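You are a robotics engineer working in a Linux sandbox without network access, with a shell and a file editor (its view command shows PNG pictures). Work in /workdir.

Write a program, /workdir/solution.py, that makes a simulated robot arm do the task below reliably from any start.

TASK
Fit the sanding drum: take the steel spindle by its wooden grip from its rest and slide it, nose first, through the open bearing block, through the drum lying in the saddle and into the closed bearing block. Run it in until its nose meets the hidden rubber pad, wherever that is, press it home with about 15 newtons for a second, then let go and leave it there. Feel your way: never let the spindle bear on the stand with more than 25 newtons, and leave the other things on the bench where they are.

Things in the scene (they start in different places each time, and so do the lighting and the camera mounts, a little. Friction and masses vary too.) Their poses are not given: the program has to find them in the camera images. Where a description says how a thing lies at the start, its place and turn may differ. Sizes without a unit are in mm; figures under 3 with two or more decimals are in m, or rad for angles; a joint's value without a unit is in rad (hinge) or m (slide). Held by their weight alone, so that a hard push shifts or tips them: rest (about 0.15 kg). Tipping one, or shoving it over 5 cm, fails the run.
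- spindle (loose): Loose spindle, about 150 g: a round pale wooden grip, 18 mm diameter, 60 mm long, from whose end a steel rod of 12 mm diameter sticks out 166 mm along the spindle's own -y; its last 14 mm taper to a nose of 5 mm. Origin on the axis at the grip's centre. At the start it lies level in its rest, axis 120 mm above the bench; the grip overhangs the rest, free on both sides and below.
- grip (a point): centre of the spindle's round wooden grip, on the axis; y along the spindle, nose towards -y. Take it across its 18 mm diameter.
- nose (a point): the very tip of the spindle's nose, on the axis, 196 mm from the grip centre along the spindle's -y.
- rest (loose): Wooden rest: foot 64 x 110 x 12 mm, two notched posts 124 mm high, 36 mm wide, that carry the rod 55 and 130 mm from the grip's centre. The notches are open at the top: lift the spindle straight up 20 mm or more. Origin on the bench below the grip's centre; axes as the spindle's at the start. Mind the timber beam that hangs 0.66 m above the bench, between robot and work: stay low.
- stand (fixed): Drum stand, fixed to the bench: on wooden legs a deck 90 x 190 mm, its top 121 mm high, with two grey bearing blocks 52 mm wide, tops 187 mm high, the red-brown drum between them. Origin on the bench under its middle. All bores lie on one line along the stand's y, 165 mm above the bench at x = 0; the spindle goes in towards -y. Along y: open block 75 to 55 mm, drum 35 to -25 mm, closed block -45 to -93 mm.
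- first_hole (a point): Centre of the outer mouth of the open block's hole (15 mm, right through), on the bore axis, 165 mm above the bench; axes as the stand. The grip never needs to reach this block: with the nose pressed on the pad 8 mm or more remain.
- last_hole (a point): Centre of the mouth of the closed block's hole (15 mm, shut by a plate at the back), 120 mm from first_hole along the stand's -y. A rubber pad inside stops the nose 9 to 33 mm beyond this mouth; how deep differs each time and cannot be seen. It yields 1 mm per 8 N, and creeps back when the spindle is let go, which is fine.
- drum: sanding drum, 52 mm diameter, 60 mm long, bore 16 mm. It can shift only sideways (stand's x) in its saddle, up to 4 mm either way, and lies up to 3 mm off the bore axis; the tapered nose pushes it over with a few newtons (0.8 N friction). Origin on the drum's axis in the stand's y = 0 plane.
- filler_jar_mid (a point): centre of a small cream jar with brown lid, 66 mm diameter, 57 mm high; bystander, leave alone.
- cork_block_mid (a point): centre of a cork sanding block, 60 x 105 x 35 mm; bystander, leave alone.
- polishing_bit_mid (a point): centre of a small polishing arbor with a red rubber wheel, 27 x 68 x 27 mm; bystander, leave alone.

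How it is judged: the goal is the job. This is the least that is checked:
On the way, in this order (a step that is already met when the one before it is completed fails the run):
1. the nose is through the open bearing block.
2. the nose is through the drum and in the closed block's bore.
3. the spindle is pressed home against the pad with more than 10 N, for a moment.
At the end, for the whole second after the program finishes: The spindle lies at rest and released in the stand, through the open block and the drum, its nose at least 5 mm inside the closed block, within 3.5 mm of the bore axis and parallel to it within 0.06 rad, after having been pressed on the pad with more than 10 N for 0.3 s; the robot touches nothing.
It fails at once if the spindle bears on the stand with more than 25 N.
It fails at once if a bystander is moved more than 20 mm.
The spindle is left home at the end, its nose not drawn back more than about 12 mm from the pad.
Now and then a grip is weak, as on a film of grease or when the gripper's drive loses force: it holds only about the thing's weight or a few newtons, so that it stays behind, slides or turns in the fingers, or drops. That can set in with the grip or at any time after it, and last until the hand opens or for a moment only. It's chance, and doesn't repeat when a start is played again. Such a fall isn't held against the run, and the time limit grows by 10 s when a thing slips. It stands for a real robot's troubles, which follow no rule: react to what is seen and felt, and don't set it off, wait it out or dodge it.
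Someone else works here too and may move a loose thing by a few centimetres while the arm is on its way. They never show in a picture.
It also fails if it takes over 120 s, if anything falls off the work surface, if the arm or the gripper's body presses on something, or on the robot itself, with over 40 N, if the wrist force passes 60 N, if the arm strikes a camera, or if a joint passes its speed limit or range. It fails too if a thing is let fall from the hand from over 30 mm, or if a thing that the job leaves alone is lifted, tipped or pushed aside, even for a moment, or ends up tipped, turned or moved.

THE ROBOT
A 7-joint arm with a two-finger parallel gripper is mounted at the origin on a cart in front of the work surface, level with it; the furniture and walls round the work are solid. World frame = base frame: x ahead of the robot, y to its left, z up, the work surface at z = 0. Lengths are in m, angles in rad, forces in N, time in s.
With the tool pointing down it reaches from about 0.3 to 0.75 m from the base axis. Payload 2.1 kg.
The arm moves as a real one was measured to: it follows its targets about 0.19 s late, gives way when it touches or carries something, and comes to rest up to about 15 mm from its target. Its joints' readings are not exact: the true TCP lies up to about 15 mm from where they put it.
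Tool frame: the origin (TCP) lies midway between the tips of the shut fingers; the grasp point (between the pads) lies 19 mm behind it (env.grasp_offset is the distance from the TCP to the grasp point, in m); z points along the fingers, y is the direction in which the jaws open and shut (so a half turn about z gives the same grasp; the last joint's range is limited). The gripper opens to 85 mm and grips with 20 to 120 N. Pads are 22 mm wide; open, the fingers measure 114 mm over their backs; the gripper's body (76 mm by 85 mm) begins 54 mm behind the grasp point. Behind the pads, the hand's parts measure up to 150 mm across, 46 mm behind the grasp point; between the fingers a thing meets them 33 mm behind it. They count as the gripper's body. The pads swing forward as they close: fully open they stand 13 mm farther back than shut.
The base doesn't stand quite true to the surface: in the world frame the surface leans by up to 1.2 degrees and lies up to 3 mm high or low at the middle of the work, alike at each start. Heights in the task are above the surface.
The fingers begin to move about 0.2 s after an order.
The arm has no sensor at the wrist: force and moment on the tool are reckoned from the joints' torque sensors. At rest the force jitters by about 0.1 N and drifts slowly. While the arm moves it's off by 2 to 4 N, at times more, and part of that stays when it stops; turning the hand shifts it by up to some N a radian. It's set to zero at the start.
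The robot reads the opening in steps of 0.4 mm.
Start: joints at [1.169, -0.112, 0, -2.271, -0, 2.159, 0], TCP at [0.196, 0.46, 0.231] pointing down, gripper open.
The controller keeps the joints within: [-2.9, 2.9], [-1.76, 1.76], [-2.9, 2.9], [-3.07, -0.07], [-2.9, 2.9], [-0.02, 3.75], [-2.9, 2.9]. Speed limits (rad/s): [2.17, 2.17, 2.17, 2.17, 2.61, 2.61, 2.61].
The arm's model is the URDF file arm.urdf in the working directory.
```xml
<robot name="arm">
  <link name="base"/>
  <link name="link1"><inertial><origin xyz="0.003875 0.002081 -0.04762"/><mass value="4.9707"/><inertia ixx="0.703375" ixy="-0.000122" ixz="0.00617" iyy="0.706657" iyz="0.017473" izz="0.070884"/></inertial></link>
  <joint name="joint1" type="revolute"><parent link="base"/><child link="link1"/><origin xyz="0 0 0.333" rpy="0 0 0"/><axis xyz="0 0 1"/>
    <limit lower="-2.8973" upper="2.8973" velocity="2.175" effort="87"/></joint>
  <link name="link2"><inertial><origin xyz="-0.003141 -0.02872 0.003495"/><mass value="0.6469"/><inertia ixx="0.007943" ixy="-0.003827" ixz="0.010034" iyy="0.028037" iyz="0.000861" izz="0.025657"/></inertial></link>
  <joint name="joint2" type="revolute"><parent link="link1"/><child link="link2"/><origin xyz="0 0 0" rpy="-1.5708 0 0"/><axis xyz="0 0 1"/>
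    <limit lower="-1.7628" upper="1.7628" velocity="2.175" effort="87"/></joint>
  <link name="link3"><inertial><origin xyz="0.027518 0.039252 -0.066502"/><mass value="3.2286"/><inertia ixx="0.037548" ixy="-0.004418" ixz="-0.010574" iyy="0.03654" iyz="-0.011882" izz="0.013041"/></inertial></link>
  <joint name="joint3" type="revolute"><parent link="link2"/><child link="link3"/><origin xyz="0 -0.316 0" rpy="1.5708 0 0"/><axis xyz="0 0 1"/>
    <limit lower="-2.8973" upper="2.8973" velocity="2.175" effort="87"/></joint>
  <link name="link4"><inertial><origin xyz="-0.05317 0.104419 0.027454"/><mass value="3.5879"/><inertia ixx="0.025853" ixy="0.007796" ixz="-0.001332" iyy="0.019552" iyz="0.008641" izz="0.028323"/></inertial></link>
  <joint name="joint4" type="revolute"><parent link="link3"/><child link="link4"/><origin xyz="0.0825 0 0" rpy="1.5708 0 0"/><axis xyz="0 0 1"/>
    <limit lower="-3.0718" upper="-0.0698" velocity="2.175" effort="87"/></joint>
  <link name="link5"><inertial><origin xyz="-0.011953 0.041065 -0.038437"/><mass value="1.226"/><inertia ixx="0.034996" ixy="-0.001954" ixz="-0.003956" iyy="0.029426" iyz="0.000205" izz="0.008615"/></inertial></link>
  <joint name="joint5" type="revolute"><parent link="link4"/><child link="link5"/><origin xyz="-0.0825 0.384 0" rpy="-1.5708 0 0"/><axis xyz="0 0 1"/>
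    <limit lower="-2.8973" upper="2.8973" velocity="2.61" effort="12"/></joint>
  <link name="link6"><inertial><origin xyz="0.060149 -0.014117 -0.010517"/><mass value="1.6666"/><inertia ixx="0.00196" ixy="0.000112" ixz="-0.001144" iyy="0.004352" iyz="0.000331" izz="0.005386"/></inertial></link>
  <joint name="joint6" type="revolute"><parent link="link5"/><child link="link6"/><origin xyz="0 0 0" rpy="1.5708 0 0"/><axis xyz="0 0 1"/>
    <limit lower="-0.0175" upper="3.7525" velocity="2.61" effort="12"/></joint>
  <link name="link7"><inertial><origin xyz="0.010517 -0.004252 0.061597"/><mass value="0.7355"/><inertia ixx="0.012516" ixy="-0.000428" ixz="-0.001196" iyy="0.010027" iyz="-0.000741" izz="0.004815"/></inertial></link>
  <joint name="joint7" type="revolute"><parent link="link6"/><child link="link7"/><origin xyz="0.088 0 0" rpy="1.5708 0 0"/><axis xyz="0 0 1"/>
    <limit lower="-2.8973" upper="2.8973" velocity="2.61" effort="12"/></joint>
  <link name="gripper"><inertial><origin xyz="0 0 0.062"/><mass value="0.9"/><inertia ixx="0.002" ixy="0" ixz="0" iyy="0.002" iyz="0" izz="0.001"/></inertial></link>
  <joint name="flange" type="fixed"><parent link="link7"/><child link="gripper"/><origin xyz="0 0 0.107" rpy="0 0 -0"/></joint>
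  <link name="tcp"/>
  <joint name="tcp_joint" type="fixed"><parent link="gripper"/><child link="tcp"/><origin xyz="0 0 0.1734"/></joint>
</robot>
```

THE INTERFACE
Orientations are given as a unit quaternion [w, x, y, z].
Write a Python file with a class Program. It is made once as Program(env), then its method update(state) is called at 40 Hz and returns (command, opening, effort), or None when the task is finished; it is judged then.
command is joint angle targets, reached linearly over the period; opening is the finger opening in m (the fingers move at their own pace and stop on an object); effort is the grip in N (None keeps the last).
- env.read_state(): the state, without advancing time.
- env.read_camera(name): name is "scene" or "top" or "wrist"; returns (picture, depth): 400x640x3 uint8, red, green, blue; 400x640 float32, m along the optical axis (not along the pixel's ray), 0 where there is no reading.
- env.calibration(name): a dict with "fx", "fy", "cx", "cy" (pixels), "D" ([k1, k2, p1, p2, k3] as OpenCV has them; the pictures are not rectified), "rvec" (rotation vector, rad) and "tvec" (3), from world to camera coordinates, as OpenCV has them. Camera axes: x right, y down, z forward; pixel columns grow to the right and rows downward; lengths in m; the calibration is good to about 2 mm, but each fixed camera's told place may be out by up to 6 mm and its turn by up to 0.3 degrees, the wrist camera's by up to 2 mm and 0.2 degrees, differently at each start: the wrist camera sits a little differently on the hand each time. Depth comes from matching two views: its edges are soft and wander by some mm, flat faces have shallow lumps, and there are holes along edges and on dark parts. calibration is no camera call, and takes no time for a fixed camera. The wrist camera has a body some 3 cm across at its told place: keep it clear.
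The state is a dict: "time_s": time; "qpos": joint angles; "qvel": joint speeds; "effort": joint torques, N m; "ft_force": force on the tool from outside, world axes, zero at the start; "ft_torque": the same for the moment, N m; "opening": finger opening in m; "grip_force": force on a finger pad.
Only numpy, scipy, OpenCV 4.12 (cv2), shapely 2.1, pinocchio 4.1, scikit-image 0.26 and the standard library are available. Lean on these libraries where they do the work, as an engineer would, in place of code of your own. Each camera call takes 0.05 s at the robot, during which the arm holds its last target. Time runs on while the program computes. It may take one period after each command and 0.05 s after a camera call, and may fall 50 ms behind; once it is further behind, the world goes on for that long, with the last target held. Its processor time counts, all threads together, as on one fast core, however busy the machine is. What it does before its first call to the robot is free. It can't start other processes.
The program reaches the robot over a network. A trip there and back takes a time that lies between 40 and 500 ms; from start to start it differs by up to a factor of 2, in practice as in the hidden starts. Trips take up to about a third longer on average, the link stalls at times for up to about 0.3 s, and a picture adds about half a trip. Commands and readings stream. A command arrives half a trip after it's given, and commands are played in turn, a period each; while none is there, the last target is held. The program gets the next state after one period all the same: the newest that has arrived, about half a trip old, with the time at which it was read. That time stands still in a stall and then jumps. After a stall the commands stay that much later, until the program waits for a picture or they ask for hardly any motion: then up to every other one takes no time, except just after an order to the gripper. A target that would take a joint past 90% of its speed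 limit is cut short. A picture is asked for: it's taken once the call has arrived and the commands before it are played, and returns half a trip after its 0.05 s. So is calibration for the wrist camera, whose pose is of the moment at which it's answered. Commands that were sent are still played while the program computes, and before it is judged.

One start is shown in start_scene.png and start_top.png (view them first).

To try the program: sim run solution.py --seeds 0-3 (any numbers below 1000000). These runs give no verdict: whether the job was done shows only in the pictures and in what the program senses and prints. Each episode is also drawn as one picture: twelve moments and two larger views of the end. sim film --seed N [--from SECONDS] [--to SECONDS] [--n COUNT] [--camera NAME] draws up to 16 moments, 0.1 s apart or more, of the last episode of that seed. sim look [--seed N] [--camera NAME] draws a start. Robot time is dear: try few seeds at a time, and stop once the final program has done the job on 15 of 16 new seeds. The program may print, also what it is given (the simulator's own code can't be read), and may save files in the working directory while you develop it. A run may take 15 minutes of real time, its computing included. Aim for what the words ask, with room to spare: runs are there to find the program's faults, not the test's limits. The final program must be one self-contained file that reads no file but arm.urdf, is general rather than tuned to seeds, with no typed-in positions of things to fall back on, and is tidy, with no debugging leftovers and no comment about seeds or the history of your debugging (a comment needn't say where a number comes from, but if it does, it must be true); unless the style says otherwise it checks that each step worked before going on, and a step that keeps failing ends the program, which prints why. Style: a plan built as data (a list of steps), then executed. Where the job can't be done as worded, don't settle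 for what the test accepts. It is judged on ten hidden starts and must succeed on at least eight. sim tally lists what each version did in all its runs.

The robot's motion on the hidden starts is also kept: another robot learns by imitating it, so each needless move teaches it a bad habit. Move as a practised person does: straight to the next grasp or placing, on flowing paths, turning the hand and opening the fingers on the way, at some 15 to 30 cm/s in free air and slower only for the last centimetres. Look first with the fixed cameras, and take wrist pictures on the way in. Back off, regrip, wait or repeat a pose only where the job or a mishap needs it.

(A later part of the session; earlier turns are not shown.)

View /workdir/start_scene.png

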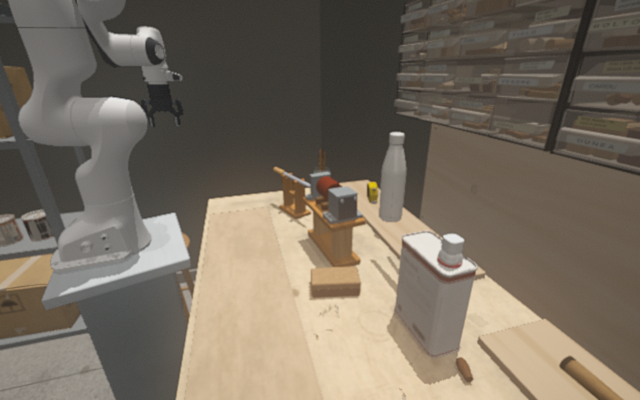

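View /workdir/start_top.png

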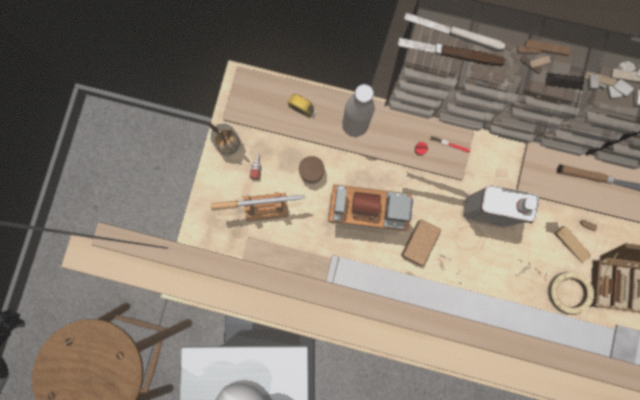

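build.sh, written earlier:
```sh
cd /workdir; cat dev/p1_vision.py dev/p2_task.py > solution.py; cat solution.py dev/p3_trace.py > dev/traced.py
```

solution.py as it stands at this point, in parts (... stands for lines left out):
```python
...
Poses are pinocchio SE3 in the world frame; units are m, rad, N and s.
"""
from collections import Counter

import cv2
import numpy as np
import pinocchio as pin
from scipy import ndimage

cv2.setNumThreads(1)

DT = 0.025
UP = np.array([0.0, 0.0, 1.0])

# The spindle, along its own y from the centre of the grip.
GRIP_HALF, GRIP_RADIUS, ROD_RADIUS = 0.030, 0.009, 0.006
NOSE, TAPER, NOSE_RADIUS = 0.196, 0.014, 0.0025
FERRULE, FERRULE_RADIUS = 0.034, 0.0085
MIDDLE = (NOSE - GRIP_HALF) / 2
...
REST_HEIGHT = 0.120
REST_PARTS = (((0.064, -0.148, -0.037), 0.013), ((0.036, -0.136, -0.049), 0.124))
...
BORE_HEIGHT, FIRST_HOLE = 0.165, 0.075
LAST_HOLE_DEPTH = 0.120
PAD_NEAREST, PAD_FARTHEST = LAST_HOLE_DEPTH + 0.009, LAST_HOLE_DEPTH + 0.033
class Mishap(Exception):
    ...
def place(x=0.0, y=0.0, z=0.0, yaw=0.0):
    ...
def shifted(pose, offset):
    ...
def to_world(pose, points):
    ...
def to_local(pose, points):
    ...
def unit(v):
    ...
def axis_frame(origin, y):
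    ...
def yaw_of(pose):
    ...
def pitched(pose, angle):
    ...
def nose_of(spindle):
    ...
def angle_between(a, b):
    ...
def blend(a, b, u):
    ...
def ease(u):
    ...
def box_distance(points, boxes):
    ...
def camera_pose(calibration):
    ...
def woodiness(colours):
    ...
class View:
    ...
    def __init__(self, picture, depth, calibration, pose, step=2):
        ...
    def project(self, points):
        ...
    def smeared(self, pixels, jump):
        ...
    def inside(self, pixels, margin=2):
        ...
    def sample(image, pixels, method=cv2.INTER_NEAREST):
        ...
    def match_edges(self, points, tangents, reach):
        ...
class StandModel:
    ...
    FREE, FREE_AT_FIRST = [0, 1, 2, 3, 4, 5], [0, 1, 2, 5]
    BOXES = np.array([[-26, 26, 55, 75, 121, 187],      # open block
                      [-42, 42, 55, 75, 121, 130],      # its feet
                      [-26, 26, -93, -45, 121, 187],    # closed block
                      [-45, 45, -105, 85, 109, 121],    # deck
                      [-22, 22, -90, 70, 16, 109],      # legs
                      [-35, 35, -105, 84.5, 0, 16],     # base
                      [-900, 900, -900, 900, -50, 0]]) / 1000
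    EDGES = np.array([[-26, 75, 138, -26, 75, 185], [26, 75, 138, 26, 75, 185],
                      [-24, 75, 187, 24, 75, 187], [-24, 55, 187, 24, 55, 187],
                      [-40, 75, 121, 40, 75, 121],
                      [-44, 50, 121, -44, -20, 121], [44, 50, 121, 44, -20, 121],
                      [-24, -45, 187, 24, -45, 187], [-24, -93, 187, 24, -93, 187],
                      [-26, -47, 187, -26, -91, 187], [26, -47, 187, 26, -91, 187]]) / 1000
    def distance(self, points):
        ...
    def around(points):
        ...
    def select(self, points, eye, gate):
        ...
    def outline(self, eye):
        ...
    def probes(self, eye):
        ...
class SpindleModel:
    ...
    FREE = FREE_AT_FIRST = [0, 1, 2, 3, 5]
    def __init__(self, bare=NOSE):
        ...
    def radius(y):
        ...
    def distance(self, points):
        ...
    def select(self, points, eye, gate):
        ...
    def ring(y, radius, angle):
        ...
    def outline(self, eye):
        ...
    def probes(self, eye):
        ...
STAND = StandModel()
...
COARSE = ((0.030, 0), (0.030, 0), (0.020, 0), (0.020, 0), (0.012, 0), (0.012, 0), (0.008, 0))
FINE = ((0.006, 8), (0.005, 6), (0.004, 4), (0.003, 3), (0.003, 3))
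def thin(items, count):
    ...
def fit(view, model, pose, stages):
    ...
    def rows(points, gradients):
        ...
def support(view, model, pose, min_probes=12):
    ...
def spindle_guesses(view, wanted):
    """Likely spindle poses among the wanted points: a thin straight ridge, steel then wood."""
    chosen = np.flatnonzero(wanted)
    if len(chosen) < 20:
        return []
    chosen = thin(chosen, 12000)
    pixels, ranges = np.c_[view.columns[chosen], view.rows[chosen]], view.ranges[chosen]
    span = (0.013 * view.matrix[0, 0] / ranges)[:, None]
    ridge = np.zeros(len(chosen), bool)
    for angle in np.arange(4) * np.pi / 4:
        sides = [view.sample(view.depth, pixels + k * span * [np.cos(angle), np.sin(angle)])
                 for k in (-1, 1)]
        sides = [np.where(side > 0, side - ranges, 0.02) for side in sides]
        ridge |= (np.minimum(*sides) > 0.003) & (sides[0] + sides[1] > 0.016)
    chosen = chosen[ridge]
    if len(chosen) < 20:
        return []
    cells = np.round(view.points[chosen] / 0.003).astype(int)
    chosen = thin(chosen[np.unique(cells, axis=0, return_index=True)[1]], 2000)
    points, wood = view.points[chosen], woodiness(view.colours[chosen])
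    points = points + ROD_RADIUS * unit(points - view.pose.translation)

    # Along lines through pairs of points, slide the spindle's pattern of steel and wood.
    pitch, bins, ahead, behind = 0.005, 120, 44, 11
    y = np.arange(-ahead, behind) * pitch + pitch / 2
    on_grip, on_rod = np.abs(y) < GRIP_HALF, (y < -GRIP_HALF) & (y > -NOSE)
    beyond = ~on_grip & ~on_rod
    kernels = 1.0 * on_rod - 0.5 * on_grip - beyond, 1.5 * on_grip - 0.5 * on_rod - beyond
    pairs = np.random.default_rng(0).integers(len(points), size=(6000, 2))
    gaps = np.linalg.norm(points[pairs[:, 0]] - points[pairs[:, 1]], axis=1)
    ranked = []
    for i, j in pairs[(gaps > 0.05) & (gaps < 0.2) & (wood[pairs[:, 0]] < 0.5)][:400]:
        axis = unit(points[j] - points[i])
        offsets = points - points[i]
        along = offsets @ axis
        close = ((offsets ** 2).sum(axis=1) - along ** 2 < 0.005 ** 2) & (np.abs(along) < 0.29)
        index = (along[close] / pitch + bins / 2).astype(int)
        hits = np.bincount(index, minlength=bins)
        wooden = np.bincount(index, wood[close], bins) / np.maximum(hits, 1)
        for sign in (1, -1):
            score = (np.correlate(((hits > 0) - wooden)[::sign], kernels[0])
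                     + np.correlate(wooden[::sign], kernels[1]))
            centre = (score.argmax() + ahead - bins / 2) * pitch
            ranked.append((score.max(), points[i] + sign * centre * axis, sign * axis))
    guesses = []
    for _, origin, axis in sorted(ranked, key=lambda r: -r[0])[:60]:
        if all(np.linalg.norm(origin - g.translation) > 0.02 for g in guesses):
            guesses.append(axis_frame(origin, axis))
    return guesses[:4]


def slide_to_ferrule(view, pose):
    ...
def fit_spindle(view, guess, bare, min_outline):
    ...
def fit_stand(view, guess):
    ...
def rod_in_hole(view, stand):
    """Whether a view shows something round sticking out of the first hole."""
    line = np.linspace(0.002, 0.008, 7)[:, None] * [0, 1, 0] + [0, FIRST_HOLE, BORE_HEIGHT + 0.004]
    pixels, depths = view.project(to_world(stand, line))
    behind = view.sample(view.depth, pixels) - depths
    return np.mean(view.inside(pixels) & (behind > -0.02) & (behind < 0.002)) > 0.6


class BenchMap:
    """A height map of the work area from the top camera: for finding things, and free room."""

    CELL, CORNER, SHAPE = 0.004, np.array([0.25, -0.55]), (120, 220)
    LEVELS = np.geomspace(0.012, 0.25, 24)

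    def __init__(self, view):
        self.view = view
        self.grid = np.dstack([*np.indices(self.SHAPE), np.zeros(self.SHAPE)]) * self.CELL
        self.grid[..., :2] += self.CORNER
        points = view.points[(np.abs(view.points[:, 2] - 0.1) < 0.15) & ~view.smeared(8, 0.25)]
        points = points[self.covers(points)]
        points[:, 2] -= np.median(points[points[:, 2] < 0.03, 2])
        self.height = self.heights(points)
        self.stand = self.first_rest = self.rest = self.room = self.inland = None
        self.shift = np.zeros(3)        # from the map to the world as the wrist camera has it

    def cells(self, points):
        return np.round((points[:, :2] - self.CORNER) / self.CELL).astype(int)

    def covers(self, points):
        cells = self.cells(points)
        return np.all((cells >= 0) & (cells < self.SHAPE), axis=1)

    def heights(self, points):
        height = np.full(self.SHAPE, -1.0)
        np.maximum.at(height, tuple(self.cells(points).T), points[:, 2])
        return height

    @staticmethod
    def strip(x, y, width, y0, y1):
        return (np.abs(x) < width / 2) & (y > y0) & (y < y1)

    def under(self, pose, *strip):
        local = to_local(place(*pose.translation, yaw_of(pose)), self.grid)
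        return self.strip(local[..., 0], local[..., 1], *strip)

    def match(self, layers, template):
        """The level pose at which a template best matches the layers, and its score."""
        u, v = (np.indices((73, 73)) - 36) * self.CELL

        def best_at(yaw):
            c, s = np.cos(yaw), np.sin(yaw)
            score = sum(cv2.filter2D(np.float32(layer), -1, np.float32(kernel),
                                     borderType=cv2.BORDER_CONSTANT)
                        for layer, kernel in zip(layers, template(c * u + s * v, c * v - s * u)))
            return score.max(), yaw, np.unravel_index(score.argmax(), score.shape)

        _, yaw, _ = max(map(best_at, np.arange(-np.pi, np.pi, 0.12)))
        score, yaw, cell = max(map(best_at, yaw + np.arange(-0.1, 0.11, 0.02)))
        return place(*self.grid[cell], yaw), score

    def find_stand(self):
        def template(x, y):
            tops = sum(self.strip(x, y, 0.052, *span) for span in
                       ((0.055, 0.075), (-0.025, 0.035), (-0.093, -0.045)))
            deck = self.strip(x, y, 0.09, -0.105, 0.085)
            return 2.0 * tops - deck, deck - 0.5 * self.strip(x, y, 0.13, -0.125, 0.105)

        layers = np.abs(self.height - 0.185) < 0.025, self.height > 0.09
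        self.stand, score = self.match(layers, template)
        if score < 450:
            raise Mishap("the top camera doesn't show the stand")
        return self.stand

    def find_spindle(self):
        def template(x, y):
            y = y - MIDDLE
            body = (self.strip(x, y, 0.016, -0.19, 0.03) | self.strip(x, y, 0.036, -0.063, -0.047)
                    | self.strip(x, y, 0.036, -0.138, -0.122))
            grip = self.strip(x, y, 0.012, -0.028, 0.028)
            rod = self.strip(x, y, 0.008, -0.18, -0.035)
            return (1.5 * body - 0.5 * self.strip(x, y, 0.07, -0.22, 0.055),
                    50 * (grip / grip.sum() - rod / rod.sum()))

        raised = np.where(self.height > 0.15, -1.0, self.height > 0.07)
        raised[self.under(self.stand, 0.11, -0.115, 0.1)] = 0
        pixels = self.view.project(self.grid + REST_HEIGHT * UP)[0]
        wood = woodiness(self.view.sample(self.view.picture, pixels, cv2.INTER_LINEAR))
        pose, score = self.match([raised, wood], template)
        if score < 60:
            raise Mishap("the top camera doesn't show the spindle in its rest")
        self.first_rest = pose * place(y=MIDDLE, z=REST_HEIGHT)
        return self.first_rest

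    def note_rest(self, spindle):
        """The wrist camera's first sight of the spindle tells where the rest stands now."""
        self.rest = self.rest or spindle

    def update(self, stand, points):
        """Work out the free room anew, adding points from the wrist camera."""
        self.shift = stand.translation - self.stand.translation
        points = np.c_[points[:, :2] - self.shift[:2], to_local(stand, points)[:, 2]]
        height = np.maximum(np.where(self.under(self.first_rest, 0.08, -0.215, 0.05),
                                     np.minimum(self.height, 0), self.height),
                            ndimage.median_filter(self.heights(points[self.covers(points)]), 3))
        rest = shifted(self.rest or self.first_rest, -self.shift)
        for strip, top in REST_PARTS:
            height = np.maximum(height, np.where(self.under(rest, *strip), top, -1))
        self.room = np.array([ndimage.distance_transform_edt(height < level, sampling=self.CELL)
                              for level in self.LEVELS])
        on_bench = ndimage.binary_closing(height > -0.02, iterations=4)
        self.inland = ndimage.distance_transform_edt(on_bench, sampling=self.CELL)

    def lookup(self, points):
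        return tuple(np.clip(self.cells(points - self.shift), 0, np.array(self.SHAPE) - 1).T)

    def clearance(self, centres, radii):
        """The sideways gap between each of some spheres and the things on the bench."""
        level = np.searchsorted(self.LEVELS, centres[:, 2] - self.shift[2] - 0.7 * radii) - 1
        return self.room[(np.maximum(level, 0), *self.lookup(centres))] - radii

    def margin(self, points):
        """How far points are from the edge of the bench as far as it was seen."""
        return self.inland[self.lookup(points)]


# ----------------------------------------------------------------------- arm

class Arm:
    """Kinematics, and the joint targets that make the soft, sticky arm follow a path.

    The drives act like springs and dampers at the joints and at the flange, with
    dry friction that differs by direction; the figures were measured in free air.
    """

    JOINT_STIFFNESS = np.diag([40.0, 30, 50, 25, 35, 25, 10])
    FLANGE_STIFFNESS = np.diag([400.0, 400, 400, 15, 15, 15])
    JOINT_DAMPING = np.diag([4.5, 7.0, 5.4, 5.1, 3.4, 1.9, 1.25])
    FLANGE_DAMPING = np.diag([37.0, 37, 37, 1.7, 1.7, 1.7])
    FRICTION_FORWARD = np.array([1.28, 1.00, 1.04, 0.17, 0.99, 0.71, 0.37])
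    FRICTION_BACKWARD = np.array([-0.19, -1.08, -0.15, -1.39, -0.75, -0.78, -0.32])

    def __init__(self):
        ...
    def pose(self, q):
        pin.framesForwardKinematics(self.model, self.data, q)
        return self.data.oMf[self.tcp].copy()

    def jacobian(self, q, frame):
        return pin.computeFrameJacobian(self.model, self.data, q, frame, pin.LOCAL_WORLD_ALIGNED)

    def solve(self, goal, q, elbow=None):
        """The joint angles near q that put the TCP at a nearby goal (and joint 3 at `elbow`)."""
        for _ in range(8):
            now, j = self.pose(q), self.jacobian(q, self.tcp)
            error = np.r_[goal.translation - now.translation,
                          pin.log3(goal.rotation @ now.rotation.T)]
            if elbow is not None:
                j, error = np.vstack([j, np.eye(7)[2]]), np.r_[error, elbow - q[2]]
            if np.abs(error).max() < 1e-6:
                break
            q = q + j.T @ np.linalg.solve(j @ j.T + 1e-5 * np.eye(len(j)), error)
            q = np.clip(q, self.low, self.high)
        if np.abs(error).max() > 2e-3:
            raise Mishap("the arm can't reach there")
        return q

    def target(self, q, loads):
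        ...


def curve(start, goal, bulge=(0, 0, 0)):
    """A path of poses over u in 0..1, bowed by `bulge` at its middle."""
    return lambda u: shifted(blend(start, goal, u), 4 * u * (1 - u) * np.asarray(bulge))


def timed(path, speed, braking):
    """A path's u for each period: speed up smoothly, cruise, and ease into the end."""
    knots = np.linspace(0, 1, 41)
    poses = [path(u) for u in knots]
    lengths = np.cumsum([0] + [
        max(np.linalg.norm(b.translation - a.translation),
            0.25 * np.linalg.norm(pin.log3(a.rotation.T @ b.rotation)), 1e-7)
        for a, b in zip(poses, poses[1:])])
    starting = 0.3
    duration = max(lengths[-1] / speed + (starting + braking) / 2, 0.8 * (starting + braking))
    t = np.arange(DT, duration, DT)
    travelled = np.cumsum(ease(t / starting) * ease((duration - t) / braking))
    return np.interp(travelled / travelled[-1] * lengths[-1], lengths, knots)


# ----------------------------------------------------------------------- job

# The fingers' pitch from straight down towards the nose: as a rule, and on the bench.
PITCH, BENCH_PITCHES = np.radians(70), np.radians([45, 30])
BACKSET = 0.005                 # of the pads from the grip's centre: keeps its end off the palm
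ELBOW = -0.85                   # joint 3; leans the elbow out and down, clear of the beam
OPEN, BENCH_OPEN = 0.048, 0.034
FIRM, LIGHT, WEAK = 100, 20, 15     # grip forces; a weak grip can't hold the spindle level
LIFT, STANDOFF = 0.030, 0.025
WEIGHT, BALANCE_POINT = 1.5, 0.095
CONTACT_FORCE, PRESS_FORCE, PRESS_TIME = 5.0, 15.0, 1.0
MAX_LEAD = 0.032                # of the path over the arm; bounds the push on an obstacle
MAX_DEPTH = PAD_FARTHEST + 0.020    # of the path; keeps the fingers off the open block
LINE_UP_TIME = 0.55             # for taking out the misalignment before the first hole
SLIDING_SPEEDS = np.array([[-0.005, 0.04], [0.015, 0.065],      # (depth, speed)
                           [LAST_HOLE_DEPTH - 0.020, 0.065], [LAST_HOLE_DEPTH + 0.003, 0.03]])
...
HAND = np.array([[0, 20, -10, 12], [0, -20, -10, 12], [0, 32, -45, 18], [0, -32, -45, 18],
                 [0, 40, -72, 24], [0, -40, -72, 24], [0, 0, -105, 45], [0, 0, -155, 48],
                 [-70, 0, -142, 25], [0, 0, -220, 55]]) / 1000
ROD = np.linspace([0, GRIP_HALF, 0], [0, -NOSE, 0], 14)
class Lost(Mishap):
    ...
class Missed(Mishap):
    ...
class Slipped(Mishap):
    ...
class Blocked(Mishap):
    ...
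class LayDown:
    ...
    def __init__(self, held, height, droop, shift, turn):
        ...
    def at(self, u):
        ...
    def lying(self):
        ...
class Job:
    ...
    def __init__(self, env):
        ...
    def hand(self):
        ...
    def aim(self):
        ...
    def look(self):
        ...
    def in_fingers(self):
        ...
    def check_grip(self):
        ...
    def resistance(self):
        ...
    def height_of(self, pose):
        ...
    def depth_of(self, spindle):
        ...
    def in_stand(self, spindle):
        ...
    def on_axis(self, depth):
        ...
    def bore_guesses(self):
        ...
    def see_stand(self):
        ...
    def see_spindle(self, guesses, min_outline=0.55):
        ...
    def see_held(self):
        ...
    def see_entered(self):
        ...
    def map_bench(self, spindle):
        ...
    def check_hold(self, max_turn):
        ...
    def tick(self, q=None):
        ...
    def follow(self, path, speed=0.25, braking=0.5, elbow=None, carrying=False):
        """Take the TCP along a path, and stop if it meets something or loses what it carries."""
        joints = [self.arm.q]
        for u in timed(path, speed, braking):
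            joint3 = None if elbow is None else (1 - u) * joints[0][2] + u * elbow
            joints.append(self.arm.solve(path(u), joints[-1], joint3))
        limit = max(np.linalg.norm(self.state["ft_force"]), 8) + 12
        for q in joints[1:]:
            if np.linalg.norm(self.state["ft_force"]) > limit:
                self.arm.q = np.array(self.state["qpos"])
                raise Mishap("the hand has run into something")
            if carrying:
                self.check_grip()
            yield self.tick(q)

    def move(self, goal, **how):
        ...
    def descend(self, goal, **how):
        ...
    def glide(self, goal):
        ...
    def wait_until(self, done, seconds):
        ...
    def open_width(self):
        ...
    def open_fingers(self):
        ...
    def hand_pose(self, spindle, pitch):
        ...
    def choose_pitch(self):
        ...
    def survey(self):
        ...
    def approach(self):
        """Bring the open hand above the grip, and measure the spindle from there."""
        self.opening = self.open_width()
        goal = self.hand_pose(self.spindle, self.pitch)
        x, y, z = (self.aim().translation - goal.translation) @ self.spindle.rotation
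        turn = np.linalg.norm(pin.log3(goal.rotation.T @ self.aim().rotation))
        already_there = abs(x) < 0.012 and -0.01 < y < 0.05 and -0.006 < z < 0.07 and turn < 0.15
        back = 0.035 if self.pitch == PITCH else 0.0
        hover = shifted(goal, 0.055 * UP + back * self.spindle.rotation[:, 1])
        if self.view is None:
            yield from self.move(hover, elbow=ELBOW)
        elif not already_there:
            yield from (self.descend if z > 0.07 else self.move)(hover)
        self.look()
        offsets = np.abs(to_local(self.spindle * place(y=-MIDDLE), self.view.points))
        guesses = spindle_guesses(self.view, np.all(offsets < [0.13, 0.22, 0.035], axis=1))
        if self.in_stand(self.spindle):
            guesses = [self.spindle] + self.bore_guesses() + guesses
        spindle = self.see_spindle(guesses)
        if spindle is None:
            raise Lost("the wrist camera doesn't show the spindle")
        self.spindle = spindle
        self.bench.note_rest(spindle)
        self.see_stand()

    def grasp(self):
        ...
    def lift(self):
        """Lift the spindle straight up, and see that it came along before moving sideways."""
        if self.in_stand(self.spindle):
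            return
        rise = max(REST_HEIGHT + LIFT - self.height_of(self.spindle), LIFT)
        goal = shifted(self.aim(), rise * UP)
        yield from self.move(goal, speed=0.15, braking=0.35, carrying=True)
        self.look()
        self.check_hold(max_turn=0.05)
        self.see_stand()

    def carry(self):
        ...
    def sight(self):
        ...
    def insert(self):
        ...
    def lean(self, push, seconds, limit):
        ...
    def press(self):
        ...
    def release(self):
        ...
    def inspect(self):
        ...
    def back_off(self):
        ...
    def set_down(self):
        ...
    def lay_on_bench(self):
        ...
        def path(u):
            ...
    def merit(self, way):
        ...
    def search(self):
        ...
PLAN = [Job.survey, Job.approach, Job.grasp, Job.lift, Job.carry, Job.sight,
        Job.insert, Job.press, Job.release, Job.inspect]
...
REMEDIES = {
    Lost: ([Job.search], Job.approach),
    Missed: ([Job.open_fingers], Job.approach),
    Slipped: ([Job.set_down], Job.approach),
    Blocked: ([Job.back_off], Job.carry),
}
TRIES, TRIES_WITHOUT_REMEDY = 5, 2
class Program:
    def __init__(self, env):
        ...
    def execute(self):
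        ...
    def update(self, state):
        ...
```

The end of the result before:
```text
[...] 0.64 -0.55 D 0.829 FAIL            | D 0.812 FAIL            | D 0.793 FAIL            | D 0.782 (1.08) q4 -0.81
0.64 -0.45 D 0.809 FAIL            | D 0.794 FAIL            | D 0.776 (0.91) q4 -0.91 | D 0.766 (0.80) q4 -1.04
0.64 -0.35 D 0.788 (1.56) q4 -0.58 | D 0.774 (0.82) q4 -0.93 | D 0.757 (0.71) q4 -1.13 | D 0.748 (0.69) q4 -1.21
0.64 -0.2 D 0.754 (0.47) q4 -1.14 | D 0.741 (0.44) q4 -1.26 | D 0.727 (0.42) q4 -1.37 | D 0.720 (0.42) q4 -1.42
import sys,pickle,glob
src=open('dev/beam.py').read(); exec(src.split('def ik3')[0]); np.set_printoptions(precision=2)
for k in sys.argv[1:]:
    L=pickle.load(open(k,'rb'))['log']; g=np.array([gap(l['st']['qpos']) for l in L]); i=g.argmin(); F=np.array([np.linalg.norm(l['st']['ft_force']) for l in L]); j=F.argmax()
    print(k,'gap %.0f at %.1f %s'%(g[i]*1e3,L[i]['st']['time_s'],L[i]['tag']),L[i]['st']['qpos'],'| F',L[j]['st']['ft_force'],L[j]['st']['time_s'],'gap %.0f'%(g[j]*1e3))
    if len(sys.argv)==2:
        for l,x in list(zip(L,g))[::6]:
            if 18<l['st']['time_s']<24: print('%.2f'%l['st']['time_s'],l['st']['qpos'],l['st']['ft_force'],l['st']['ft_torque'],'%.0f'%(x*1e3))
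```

```bash
cd /workdir && cat solution.py > dev/survey.py && cat >> dev/survey.py <<'E'

_m=BenchMap.match; SC=[]
def match(self,*a):
    r=_m(self,*a); SC.append(round(float(r[1]))); return r
BenchMap.match=match
def report(self):
    s=self.spindle; x,y,_=s.translation; g=self.hand_pose(s,PITCH); h=shifted(g,.055*UP+.035*s.rotation[:,1])
    print('S r %.3f az %.2f rel %.2f D %.3f | stand %.3f %.3f %.2f'%(np.hypot(x,y),np.arctan2(y,x),yaw_of(s)-np.arctan2(y,x),np.linalg.norm(to_world(h,[0,0,-.2804])-[0,0,.333]),*self.stand.translation[:2],yaw_of(self.stand)),SC)
    return; yield
PLAN[1:]=[report]
E
sim run dev/survey.py --seeds 103-103 | grep -E "S r|Trouble|Giving"; sim run dev/survey.py --seeds 106-106 | grep -E "S r|Trouble|Giving"; sim run dev/survey.py --seeds 20-43 | grep -E "S r|Trouble|Giving|runs|robot" | nl -v20
```

```text
    S r 0.529 az 0.28 rel -0.22 D 0.658 | stand 0.510 -0.142 -0.12 [774, 186]
    S r 0.571 az -0.02 rel -0.44 D 0.743 | stand 0.486 -0.318 -0.00 [808, 211]
    20	    S r 0.469 az 0.21 rel 0.23 D 0.495 | stand 0.498 -0.322 -0.00 [803, 210]
    21	    S r 0.446 az 0.19 rel 0.21 D 0.481 | stand 0.514 -0.350 -0.00 [768, 231]
    22	    S r 0.519 az 0.03 rel 0.11 D 0.569 | stand 0.430 -0.310 -0.06 [789, 200]
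    23	    S r 0.540 az 0.15 rel 0.19 D 0.566 | stand 0.478 -0.242 -0.00 [772, 209]
    24	    S r 0.569 az 0.10 rel -0.34 D 0.721 | stand 0.434 -0.226 -0.00 [805, 185]
    25	    S r 0.470 az 0.30 rel 0.32 D 0.472 | stand 0.498 -0.254 -0.04 [788, 197]
    26	    S r 0.512 az 0.04 rel -0.06 D 0.606 | stand 0.434 -0.306 -0.00 [798, 196]
    27	    S r 0.544 az 0.26 rel -0.55 D 0.737 | stand 0.446 -0.278 -0.06 [806, 190]
    28	    S r 0.512 az 0.32 rel -0.18 D 0.633 | stand 0.414 -0.342 -0.00 [797, 199]
    29	    S r 0.582 az 0.10 rel -0.06 D 0.667 | stand 0.526 -0.262 -0.04 [786, 186]
    30	    S r 0.485 az 0.26 rel 0.16 D 0.528 | stand 0.422 -0.210 0.02 [796, 195]
    31	    S r 0.565 az 0.29 rel -0.57 D 0.762 | stand 0.442 -0.330 0.02 [804, 173]
    32	    S r 0.578 az 0.27 rel -0.11 D 0.677 | stand 0.546 -0.238 -0.08 [778, 169]
    33	    S r 0.560 az 0.27 rel -0.29 D 0.701 | stand 0.474 -0.190 -0.08 [815, 174]
    34	    S r 0.489 az 0.15 rel 0.03 D 0.563 | stand 0.422 -0.214 0.02 [798, 219]
    35	    S r 0.495 az 0.24 rel 0.28 D 0.504 | stand 0.458 -0.326 -0.06 [788, 184]
    36	    S r 0.480 az 0.33 rel -0.23 D 0.617 | stand 0.450 -0.186 -0.06 [797, 182]
    37	    S r 0.544 az 0.08 rel -0.22 D 0.671 | stand 0.410 -0.366 -0.12 [802, 229]
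    38	    S r 0.439 az 0.39 rel 0.01 D 0.526 | stand 0.474 -0.142 -0.00 [814, 151]
    39	    S r 0.474 az 0.15 rel 0.01 D 0.557 | stand 0.426 -0.350 0.06 [796, 211]
    40	    S r 0.520 az 0.29 rel -0.54 D 0.713 | stand 0.414 -0.310 -0.12 [809, 169]
    41	    S r 0.551 az -0.01 rel 0.15 D 0.586 | stand 0.454 -0.214 -0.00 [800, 215]
    42	    S r 0.557 az 0.28 rel -0.48 D 0.738 | stand 0.426 -0.242 -0.00 [779, 165]
    43	    S r 0.490 az 0.09 rel -0.31 D 0.642 | stand 0.418 -0.370 -0.08 [777, 219]
```

```bash
cd /workdir && sim run dev/traced.py --seeds 31 | cut -c1-160; cat > dev/sp.py <<'E'
import sys,pickle,glob; sys.path.insert(0,'.')
import numpy as np, cv2
lim=np.array([2.17]*4+[2.61]*3)
for k in sys.argv[1:]:
    L=pickle.load(open(k,'rb'))['log']; v=np.abs([l['st']['qvel'] for l in L])/lim; i=v.max(1).argmax(); j=v[i].argmax()
    print(k,'%.2f j%d at %.2f %s'%(v.max(),j+1,L[i]['st']['time_s'],L[i]['tag']))
    if len(sys.argv)==2:
        for n in range(max(i-40,1),i+20,2): print('%.2f v %.2f plan %.2f cmd %.2f'%(L[n]['st']['time_s'],L[n]['st']['qvel'][j],(L[n]['q'][j]-L[n-1]['q'][j])*40,(L[n]['cmd'][j]-L[n-1]['cmd'][j])*40),L[n]['tag'])
E
python dev/sp.py data/run_*.pkl; python dev/sp.py $(ls -t data/run_*.pkl | head -1)
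```

```text
seed 31: ran (19.87 s, 0.65 s of it while the program computed)
  peaks (forces smoothed over 0.04 s; joint_speed as a share of its limit): {'wrist_N': 16.62, 'joint_speed': 0.62}
  printed:
    0.00 survey 
    0.68 approach 
    Trouble in approach: the wrist camera doesn't show the spindle.
    3.23 search 
    4.57 approach 
    5.92 grasp shift [-4.7  1.1 10.2] at [536.4 162.8 130.2] yaw -0.26
    7.48 lift nose [ 39.6 228.9 -46.8] axis [233.9   0.   -5.1] hold [  -0.9   -0.9  -14.7  347.4   -0.  -937.7]
    8.37 carry nose [ 37.6 230.1 -14.1] axis [248.1   0.   -6.1] hold [   0.7   -1.4  -16.1  345.8    6.3 -938.3]
    10.48 insert nose [-0.4 22.6  3.7] axis [19.9  0.   9.4] hold [   0.7   -1.4  -15.8  344.8    4.4 -938.7]
    15.01 press nose [  -1.4 -153.9   -1.4] axis [ 1.4  0.  -1.1] hold [   0.7   -1.4  -15.8  344.8    4.4 -938.7]
    Pressed home with 14.9 to 15.0 N, 33.6 mm inside the closed block.
    16.62 release nose [   1.8 -153.7    1.8] axis [ -0.4   0.  -14. ] hold [   0.8   -1.3  -16.2  351.6    8.3 -936.1]
    18.04 inspect 
    Left 31.1 mm inside the closed block.
    18.42  
    data/run_16481.pkl
seed 31 drawn, picture: /workdir/pics/film_73_31.png
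1 run
data/run_13836.pkl 0.34 j2 at 20.43 carry
data/run_14229.pkl 0.40 j4 at 7.70 carry
data/run_14314.pkl 0.20 j6 at 1.78 approach
data/run_14682.pkl 0.29 j5 at 2.71 approach
data/run_14729.pkl 0.39 j4 at 6.01 carry
data/run_14794.pkl 0.78 j3 at 15.27 lift
data/run_14995.pkl 0.53 j4 at 10.56 approach
data/run_15114.pkl 0.28 j6 at 1.12 approach
data/run_15725.pkl 0.30 j6 at 1.66 approach
data/run_16089.pkl 0.43 j4 at 22.02 carry
data/run_16481.pkl 0.55 j4 at 4.08 search
data/run_17197.pkl 0.52 j2 at 14.46 set_down
data/run_17259.pkl 0.30 j6 at 1.39 approach
data/run_17574.pkl 0.49 j2 at 9.50 search
data/run_16481.pkl 0.55 j4 at 4.08 search
2.67 v 1.00 plan 0.41 cmd -0.51 approach
2.73 v 1.06 plan 0.20 cmd -0.54 approach
2.78 v 1.08 plan 0.06 cmd -0.22 approach
2.83 v 1.04 plan 0.00 cmd 0.03 approach
3.23 v 0.00 plan -0.01 cmd -0.92 search
3.33 v 0.00 plan -0.19 cmd -2.39 search
3.38 v 0.00 plan -0.62 cmd -2.39 search
3.42 v -0.00 plan -1.06 cmd -2.55 search
3.48 v -0.00 plan -1.29 cmd -1.76 search
3.53 v 0.00 plan -1.27 cmd -0.53 search
3.58 v -0.00 plan -1.16 cmd -0.72 search
3.63 v -0.15 plan -1.07 cmd -0.78 search
3.67 v -0.41 plan -1.01 cmd -0.78 search
3.73 v -0.75 plan -0.96 cmd -0.67 search
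3.77 v -0.94 plan -0.88 cmd -0.42 search
3.83 v -0.98 plan -0.77 cmd -0.16 search
3.88 v -0.98 plan -0.62 cmd 0.01 search
3.93 v -1.02 plan -0.45 cmd 0.16 search
3.98 v -1.06 plan -0.29 cmd 0.27 search
4.03 v -1.13 plan -0.15 cmd 0.20 search
4.08 v -1.19 plan -0.05 cmd 0.11 search
4.13 v -1.12 plan -0.01 cmd -0.00 search
4.16 v -1.04 plan 0.00 cmd -0.05 search
4.67 v -0.00 plan 0.01 cmd 0.93 approach
4.70 v -0.00 plan 0.07 cmd 0.99 approach
4.78 v 0.00 plan 0.18 cmd 0.78 approach
4.82 v -0.00 plan 0.34 cmd 0.96 approach
4.88 v -0.00 plan 0.50 cmd 1.04 approach
4.91 v 0.00 plan 0.62 cmd 0.88 approach
4.97 v 0.00 plan 0.73 cmd 1.12 approach
```

```bash
cd /workdir && cat > dev/t10.py <<'E'
import sys,pickle; sys.path.insert(0,'.')
from solution import *
import solution as S
np.set_printoptions(precision=3,suppress=True,linewidth=200)
R=pickle.load(open(sys.argv[1],'rb')); P=R['pics']; a=Arm()
for l in R['log']:
    if 2.0<l['st']['time_s']<3.5: print('%.2f'%l['st']['time_s'],a.pose(l['q']).translation,a.pose(l['st']['qpos']).translation,l['q'][3].round(2),l['st']['qpos'][3].round(2))
p=P[0]; v=View(p['picture'],p['depth'],p['lens'],pin.SE3(p['pose'])); sp=pin.SE3(p['spindle']); print(sp.translation,yaw_of(sp))
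off=np.abs(to_local(sp*place(y=-MIDDLE),v.points)); G=spindle_guesses(v,np.all(off<[.13,.22,.035],axis=1))
im=p['picture'][...,::-1].copy()
for g in G+[sp]:
    m=SpindleModel(); q=fit(v,m,g,COARSE[-1:]*2+FINE[:1]); q=fit(v,m,slide_to_ferrule(v,q),FINE)
    print(g.translation,yaw_of(g),'->',q.translation,yaw_of(q),support(v,m,q),support(v,SpindleModel(GRIP_HALF),q,5))
    for x in v.project(to_world(q,m.outline(to_local(q,v.pose.translation))[0]))[0]: cv2.circle(im,tuple(int(k) for k in x),1,(0,255,0))
d=cv2.applyColorMap(np.uint8(np.clip(p['depth']/.5,0,1)*255),cv2.COLORMAP_TURBO)
cv2.imwrite('pics/w.png',np.vstack([np.hstack([im,d]),np.hstack([P[1]['picture'][...,::-1],P[2]['picture'][...,::-1]])]))
E
python dev/t10.py data/run_16481.pkl
```

View /workdir/pics/w.png

```text
2.02 [0.436 0.271 0.189] [0.377 0.318 0.199] -1.5 -1.74
2.05 [0.441 0.267 0.188] [0.381 0.314 0.198] -1.49 -1.72
2.08 [0.446 0.263 0.187] [0.388 0.309 0.197] -1.46 -1.7
2.10 [0.451 0.259 0.186] [0.391 0.306 0.197] -1.44 -1.69
2.12 [0.456 0.256 0.185] [0.396 0.303 0.196] -1.42 -1.67
2.14 [0.461 0.252 0.184] [0.399 0.3   0.195] -1.4 -1.66
2.18 [0.465 0.248 0.183] [0.407 0.293 0.194] -1.38 -1.63
2.21 [0.47  0.244 0.183] [0.412 0.289 0.193] -1.36 -1.61
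2.23 [0.475 0.24  0.182] [0.417 0.286 0.192] -1.34 -1.59
2.26 [0.48  0.236 0.181] [0.422 0.282 0.191] -1.31 -1.58
2.28 [0.485 0.233 0.18 ] [0.427 0.278 0.19 ] -1.29 -1.56
2.30 [0.49  0.229 0.179] [0.43  0.275 0.19 ] -1.27 -1.54
2.33 [0.495 0.225 0.178] [0.435 0.271 0.189] -1.24 -1.52
2.33 [0.499 0.221 0.177] [0.436 0.27  0.188] -1.22 -1.52
2.38 [0.504 0.217 0.176] [0.446 0.262 0.187] -1.19 -1.48
2.41 [0.509 0.213 0.176] [0.451 0.258 0.186] -1.17 -1.46
2.43 [0.514 0.21  0.175] [0.456 0.254 0.185] -1.14 -1.44
2.46 [0.519 0.206 0.174] [0.461 0.25  0.184] -1.11 -1.42
2.48 [0.523 0.202 0.173] [0.466 0.246 0.183] -1.09 -1.4
2.50 [0.527 0.199 0.172] [0.469 0.244 0.183] -1.06 -1.38
2.53 [0.531 0.196 0.172] [0.475 0.238 0.182] -1.03 -1.35
2.55 [0.534 0.193 0.171] [0.479 0.236 0.181] -1.01 -1.34
2.56 [0.538 0.191 0.17 ] [0.48  0.234 0.181] -0.99 -1.33
2.61 [0.54  0.189 0.17 ] [0.49  0.226 0.18 ] -0.97 -1.29
2.63 [0.542 0.187 0.17 ] [0.495 0.222 0.179] -0.95 -1.26
2.65 [0.544 0.186 0.169] [0.498 0.22  0.178] -0.94 -1.25
2.67 [0.545 0.185 0.169] [0.503 0.216 0.178] -0.93 -1.22
2.70 [0.546 0.184 0.169] [0.508 0.212 0.177] -0.92 -1.2
2.73 [0.547 0.184 0.169] [0.514 0.207 0.176] -0.92 -1.16
2.75 [0.547 0.183 0.169] [0.517 0.204 0.176] -0.92 -1.14
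2.78 [0.547 0.183 0.169] [0.524 0.199 0.175] -0.91 -1.11
2.81 [0.547 0.183 0.169] [0.528 0.196 0.174] -0.91 -1.08
2.83 [0.547 0.183 0.169] [0.532 0.193 0.174] -0.91 -1.05
2.85 [0.547 0.183 0.169] [0.535 0.191 0.173] -0.91 -1.04
3.23 [0.547 0.183 0.169] [0.548 0.184 0.168] -0.91 -0.9
3.29 [0.547 0.183 0.169] [0.548 0.184 0.168] -0.92 -0.9
3.33 [0.547 0.184 0.169] [0.548 0.184 0.168] -0.92 -0.9
3.36 [0.547 0.184 0.17 ] [0.548 0.184 0.168] -0.93 -0.9
3.38 [0.547 0.185 0.171] [0.548 0.184 0.168] -0.95 -0.9
3.41 [0.547 0.187 0.173] [0.548 0.184 0.168] -0.97 -0.9
3.42 [0.547 0.189 0.176] [0.548 0.184 0.168] -0.99 -0.9
3.46 [0.546 0.191 0.179] [0.548 0.184 0.168] -1.02 -0.9
3.48 [0.546 0.193 0.182] [0.548 0.184 0.168] -1.06 -0.9
[0.541 0.162 0.12 ] -0.2815926535897906
[0.539 0.15  0.136] -0.3155163913821366 -> [0.551 0.158 0.137] -0.3625608618267423 (np.float64(0.3050847457627119), np.float64(0.45390070921985815)) (np.float64(0.0), np.float64(0.46296296296296297))
[0.541 0.162 0.12 ] -0.2815926535897906 -> [0.535 0.165 0.13 ] -0.25347916411841986 (np.float64(0.9830508474576272), np.float64(0.9324324324324325)) (np.float64(1.0), np.float64(0.8333333333333334))
```

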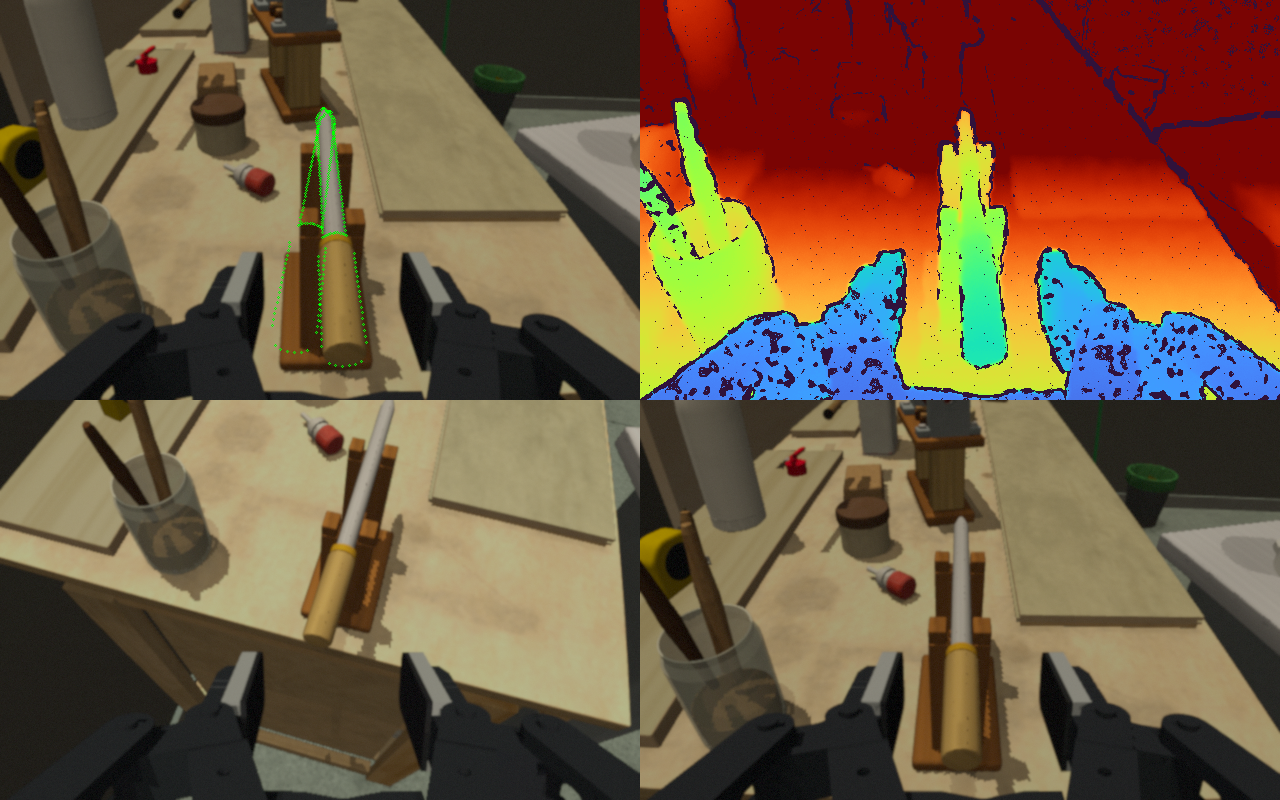

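```bash
cd /workdir && python - <<'E'
def sub(path, pairs):
    s=open(path).read()
    for a,b in pairs:
        assert s.count(a)==1,(a,s.count(a))
        s=s.replace(a,b)
    open(path,'w').write(s)
sub('dev/p1_vision.py',[
('from scipy import ndimage\n','from scipy import ndimage\nfrom scipy.interpolate import CubicSpline\n'),
('''        if all(np.linalg.norm(origin - g.translation) > 0.02 for g in guesses):
''','''        if all(np.any(np.abs(to_local(g, origin)) > [0.006, 0.02, 0.01]) for g in guesses):
'''),
])
s=open('dev/p2_task.py').read()
old=s[s.index('def timed('):s.index('# ----------------------------------------------------------------------- job')]
sub('dev/p2_task.py',[
(old,'''def timed(poses, joints, speed, braking):
    """Joint angles for each period along a path: speed up smoothly, cruise, and ease into the end.

    A radian of the hand or of any joint counts as a quarter of a metre.
    """
    moves = [pin.log6(a.inverse() * b) for a, b in zip(poses, poses[1:])]
    lengths = np.cumsum([0] + [
        max(np.linalg.norm(move.linear), np.linalg.norm(move.angular) / 4, turn / 4, 1e-7)
        for move, turn in zip(moves, np.abs(np.diff(joints, axis=0)).max(axis=1))])
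    starting = 0.3
    duration = max(lengths[-1] / speed + (starting + braking) / 2, 0.8 * (starting + braking))
    t = np.arange(DT, duration, DT)
    travelled = np.cumsum(ease(t / starting) * ease((duration - t) / braking))
    return CubicSpline(lengths, joints)(travelled / travelled[-1] * lengths[-1])


'''),
('''        joints = [self.arm.q]
        for u in timed(path, speed, braking):
            joint3 = None if elbow is None else (1 - u) * joints[0][2] + u * elbow
            joints.append(self.arm.solve(path(u), joints[-1], joint3))
''','''        poses, joints = [self.aim()], [self.arm.q]
        for u in np.linspace(0, 1, 41)[1:]:
            joint3 = None if elbow is None else (1 - u) * joints[0][2] + u * elbow
            poses.append(path(u))
            joints.append(self.arm.solve(poses[-1], joints[-1], joint3))
'''),
('''        for q in joints[1:]:
''','''        for q in timed(poses, joints, speed, braking):
'''),
('''    def solve(self, goal, q, elbow=None):
''','''    def slack(self, pose):
        """How much farther than at a pose of the TCP the wrist can go from the shoulder at ease."""
        return self.EASY_REACH - np.linalg.norm(to_world(pose, self.WRIST) - self.SHOULDER)

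    def solve(self, goal, q, elbow=None):
'''),
('''-0.78, -0.32])
''','''-0.78, -0.32])
    SHOULDER, WRIST, EASY_REACH = np.array([0, 0, 0.333]), np.array([0, 0, -0.2804]), 0.75
'''),
('''        back = 0.035 if self.pitch == PITCH else 0.0
''','''        back = np.clip(self.arm.slack(goal), 0, 0.035) if self.pitch == PITCH else 0.0
'''),
('''        if self.in_stand(self.spindle):
            guesses = [self.spindle] + self.bore_guesses() + guesses
        spindle = self.see_spindle(guesses)
''','''        if self.in_stand(self.spindle):
            guesses = [self.spindle] + self.bore_guesses() + guesses
        else:
            guesses.append(self.spindle)
        spindle = self.see_spindle(guesses)
'''),
])
E
sh dev/build.sh; awk 'length>100{print FILENAME": "FNR": "$0}' solution.py
cat > dev/t11.py <<'E'
import sys,pickle,glob,time; sys.path.insert(0,'.')
from solution import *
np.set_printoptions(precision=1,suppress=True,linewidth=200)
rng=np.random.default_rng(1)
for f in sorted(glob.glob('data/run_*.pkl')):
    p=pickle.load(open(f,'rb'))['pics'][0]; v=View(p['picture'],p['depth'],p['lens'],pin.SE3(p['pose'])); sp=pin.SE3(p['spindle'])
    off=np.abs(to_local(sp*place(y=-MIDDLE),v.points)); G=spindle_guesses(v,np.all(off<[.13,.22,.035],axis=1))
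    F=[fit_spindle(v,g,NOSE,.55) for g in G+[sp]]; ref=next(x for x in F if x is not None)
    s=' '.join('-' if x is None else '%.1f'%(np.linalg.norm(x.translation-ref.translation)*1e3) for x in F)
    bad=[]
    for dy in (-.06,-.05,-.04,-.03,-.02,.02,.03,.04,.05,.06):
        x=fit_spindle(v,ref*place(rng.normal()*.003,dy,0),NOSE,.55)
        if x is not None and np.linalg.norm(x.translation-ref.translation)>.003: bad.append((dy,to_local(ref,x.translation)*1e3))
    print(f,s,'false:',bad)
E
python dev/t11.py
cat > dev/t9.py <<'E'
import sys,pickle; sys.path.insert(0,'.')
from solution import *
class Env: grasp_offset=.0187
lim=np.array([2.17]*4+[2.61]*3)
j=Job(Env()); j.stand=place(.47,-.2,0,0); j.state=dict(ft_force=np.zeros(3))
az=.25
for r in (.43,.5,.55,.58,.6):
    row=[]
    for yaw in (-.6,-.45,-.2,.1,.4):
      j.arm=Arm(); j.arm.q=np.array([1.169,-.112,0,-2.271,0,2.159,0]); sp=place(r*np.cos(az),r*np.sin(az),.12,yaw+az)
      g=j.hand_pose(sp,PITCH); h=shifted(g,.055*UP+np.clip(j.arm.slack(g),0,.035)*sp.rotation[:,1])
      try:
        Q=[];T=[]
        for t in j.move(h,elbow=ELBOW): Q.append(j.arm.q);T.append(t)
        n=len(Q)
        for t in j.descend(g,speed=.15): Q.append(j.arm.q);T.append(t)
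        e=np.linalg.norm(j.aim().translation-g.translation)
        row.append('%.1fs+%.1fs %.2f (%.2f) e%.0e'%(n*DT,(len(Q)-n)*DT,(np.abs(np.diff(Q,axis=0))/DT/lim).max(),(np.abs(np.diff(T,axis=0))/DT/lim).max(),e))
      except Mishap as e: row.append('FAIL                       ')
    print(r,' | '.join(row))
E
python dev/t9.py
```

```text
data/run_13836.pkl 0.0 0.1 0.1 - 0.1 false: [(-0.04, array([ -0. , -38.4,  -0.9])), (-0.03, array([ -0.3, -31.9,  -0.4])), (0.03, array([ 0. , 16.3, -0.2]))]
data/run_14229.pkl 0.0 0.0 0.0 0.0 false: [(-0.04, array([  0.1, -31.7,  -0.5])), (-0.03, array([  0.1, -30.4,  -0.4])), (0.03, array([ 0. , 18.6, -0. ]))]
data/run_14314.pkl 0.0 0.0 0.0 0.0 false: [(-0.05, array([  0.1, -47.8,  -1.7])), (-0.04, array([  0. , -40.5,  -0.9])), (-0.03, array([  0.1, -25.5,  -0.3])), (0.03, array([ 0.1, 20.2, -0. ]))]
data/run_14682.pkl 0.0 0.1 0.1 false: [(-0.04, array([ -0.1, -40.8,  -0.8])), (-0.03, array([  0. , -28.3,  -0.1])), (0.03, array([-1.3, 20.9, -0.2]))]
data/run_14729.pkl 0.0 0.1 46.3 - false: [(-0.06, array([  0. , -61.5,  -2.6])), (-0.05, array([ -0.2, -46.2,  -2.2])), (-0.04, array([ -0.2, -46.2,  -2.2])), (-0.03, array([ -0. , -34.5,  -0.6])), (0.03, array([ 0., 18.,  0.]))]
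data/run_14794.pkl 0.0 0.0 0.0 0.0 false: [(0.03, array([ 0.1, 19.8, -0.2])), (0.04, array([ 0.3, 36.5, -0.2]))]
data/run_14995.pkl 0.0 0.0 0.0 - 0.0 false: [(0.03, array([ 0. , 20. , -0.3]))]
data/run_15114.pkl 0.0 0.0 0.0 0.0 false: [(-0.06, array([ -0.6, -61.3,  -2.4])), (-0.05, array([ -0.4, -54.3,  -2.1])), (-0.04, array([  0.2, -44. ,  -1.2])), (-0.03, array([  0.4, -33.6,  -0.4])), (0.03, array([-0.1, 21.1,  0. ])), (0.04, array([-0.1, 37.7,  0.2])), (0.05, array([-0. , 41.2,  0.2]))]
data/run_15725.pkl 0.0 0.1 - false: [(-0.04, array([  0.2, -43.5,  -1.8])), (-0.03, array([  0.1, -33.2,  -0.5]))]
data/run_16089.pkl 0.0 0.0 0.0 23.5 0.0 false: [(-0.04, array([ -0. , -33.8,  -0.5])), (-0.03, array([ -0. , -25.6,  -0.3])), (0.03, array([ 0.1, 20. ,  0.1]))]
data/run_16481.pkl - 0.0 0.1 false: [(-0.06, array([  0.2, -63.1,  -2.7])), (-0.05, array([ -0.3, -53. ,  -2.6])), (-0.04, array([ -0.2, -40.1,  -0.6])), (-0.03, array([ -0. , -32.6,  -0.2]))]
data/run_17197.pkl 0.0 0.0 0.0 false: [(-0.06, array([ -0.3, -64.4,  -2.8])), (-0.05, array([ -0.1, -47. ,  -2.2])), (-0.04, array([ -0.2, -35.6,  -0.7])), (-0.03, array([ -0.2, -29.4,  -0.4])), (0.03, array([-0. , 21.5,  0. ]))]
data/run_17259.pkl 0.0 0.0 0.0 false: [(-0.05, array([  0.1, -49.4,  -2.3])), (-0.03, array([  0. , -38.1,  -0.7])), (0.03, array([-0.1, 24.4,  0. ]))]
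data/run_17574.pkl 0.0 0.0 0.0 false: [(-0.04, array([  0. , -40.9,  -1. ])), (0.03, array([ 0.7, 23. , -0.2])), (0.04, array([ 0.8, 30.8, -0. ]))]
0.43 2.0s+0.8s 0.42 (0.52) e5e-10 | 2.0s+0.8s 0.38 (0.44) e4e-10 | 2.0s+0.8s 0.32 (0.39) e3e-10 | 2.0s+0.8s 0.28 (0.37) e3e-10 | 2.0s+0.8s 0.33 (0.35) e6e-10
0.5 2.1s+0.9s 0.45 (0.67) e7e-10 | 2.1s+0.8s 0.41 (0.58) e6e-10 | 2.1s+0.8s 0.35 (0.39) e4e-10 | 2.1s+0.8s 0.27 (0.36) e3e-10 | 2.1s+0.8s 0.30 (0.33) e3e-10
0.55 2.3s+0.8s 0.45 (0.63) e1e-09 | 2.2s+0.8s 0.42 (0.68) e8e-10 | 2.2s+0.8s 0.36 (0.38) e5e-10 | 2.2s+0.8s 0.28 (0.35) e3e-10 | 2.2s+0.8s 0.27 (0.32) e3e-10
0.58 2.4s+0.8s 0.46 (0.52) e3e-09 | 2.3s+0.8s 0.42 (0.46) e1e-09 | 2.3s+0.8s 0.36 (0.44) e6e-10 | 2.3s+0.8s 0.29 (0.35) e4e-10 | 2.2s+0.8s 0.24 (0.35) e3e-10
0.6 2.6s+0.8s 0.46 (0.54) e6e-08 | 2.4s+0.8s 0.42 (0.44) e2e-09 | 2.3s+0.8s 0.37 (0.47) e7e-10 | 2.3s+0.8s 0.30 (0.35) e4e-10 | 2.3s+0.8s 0.23 (0.37) e3e-10
```

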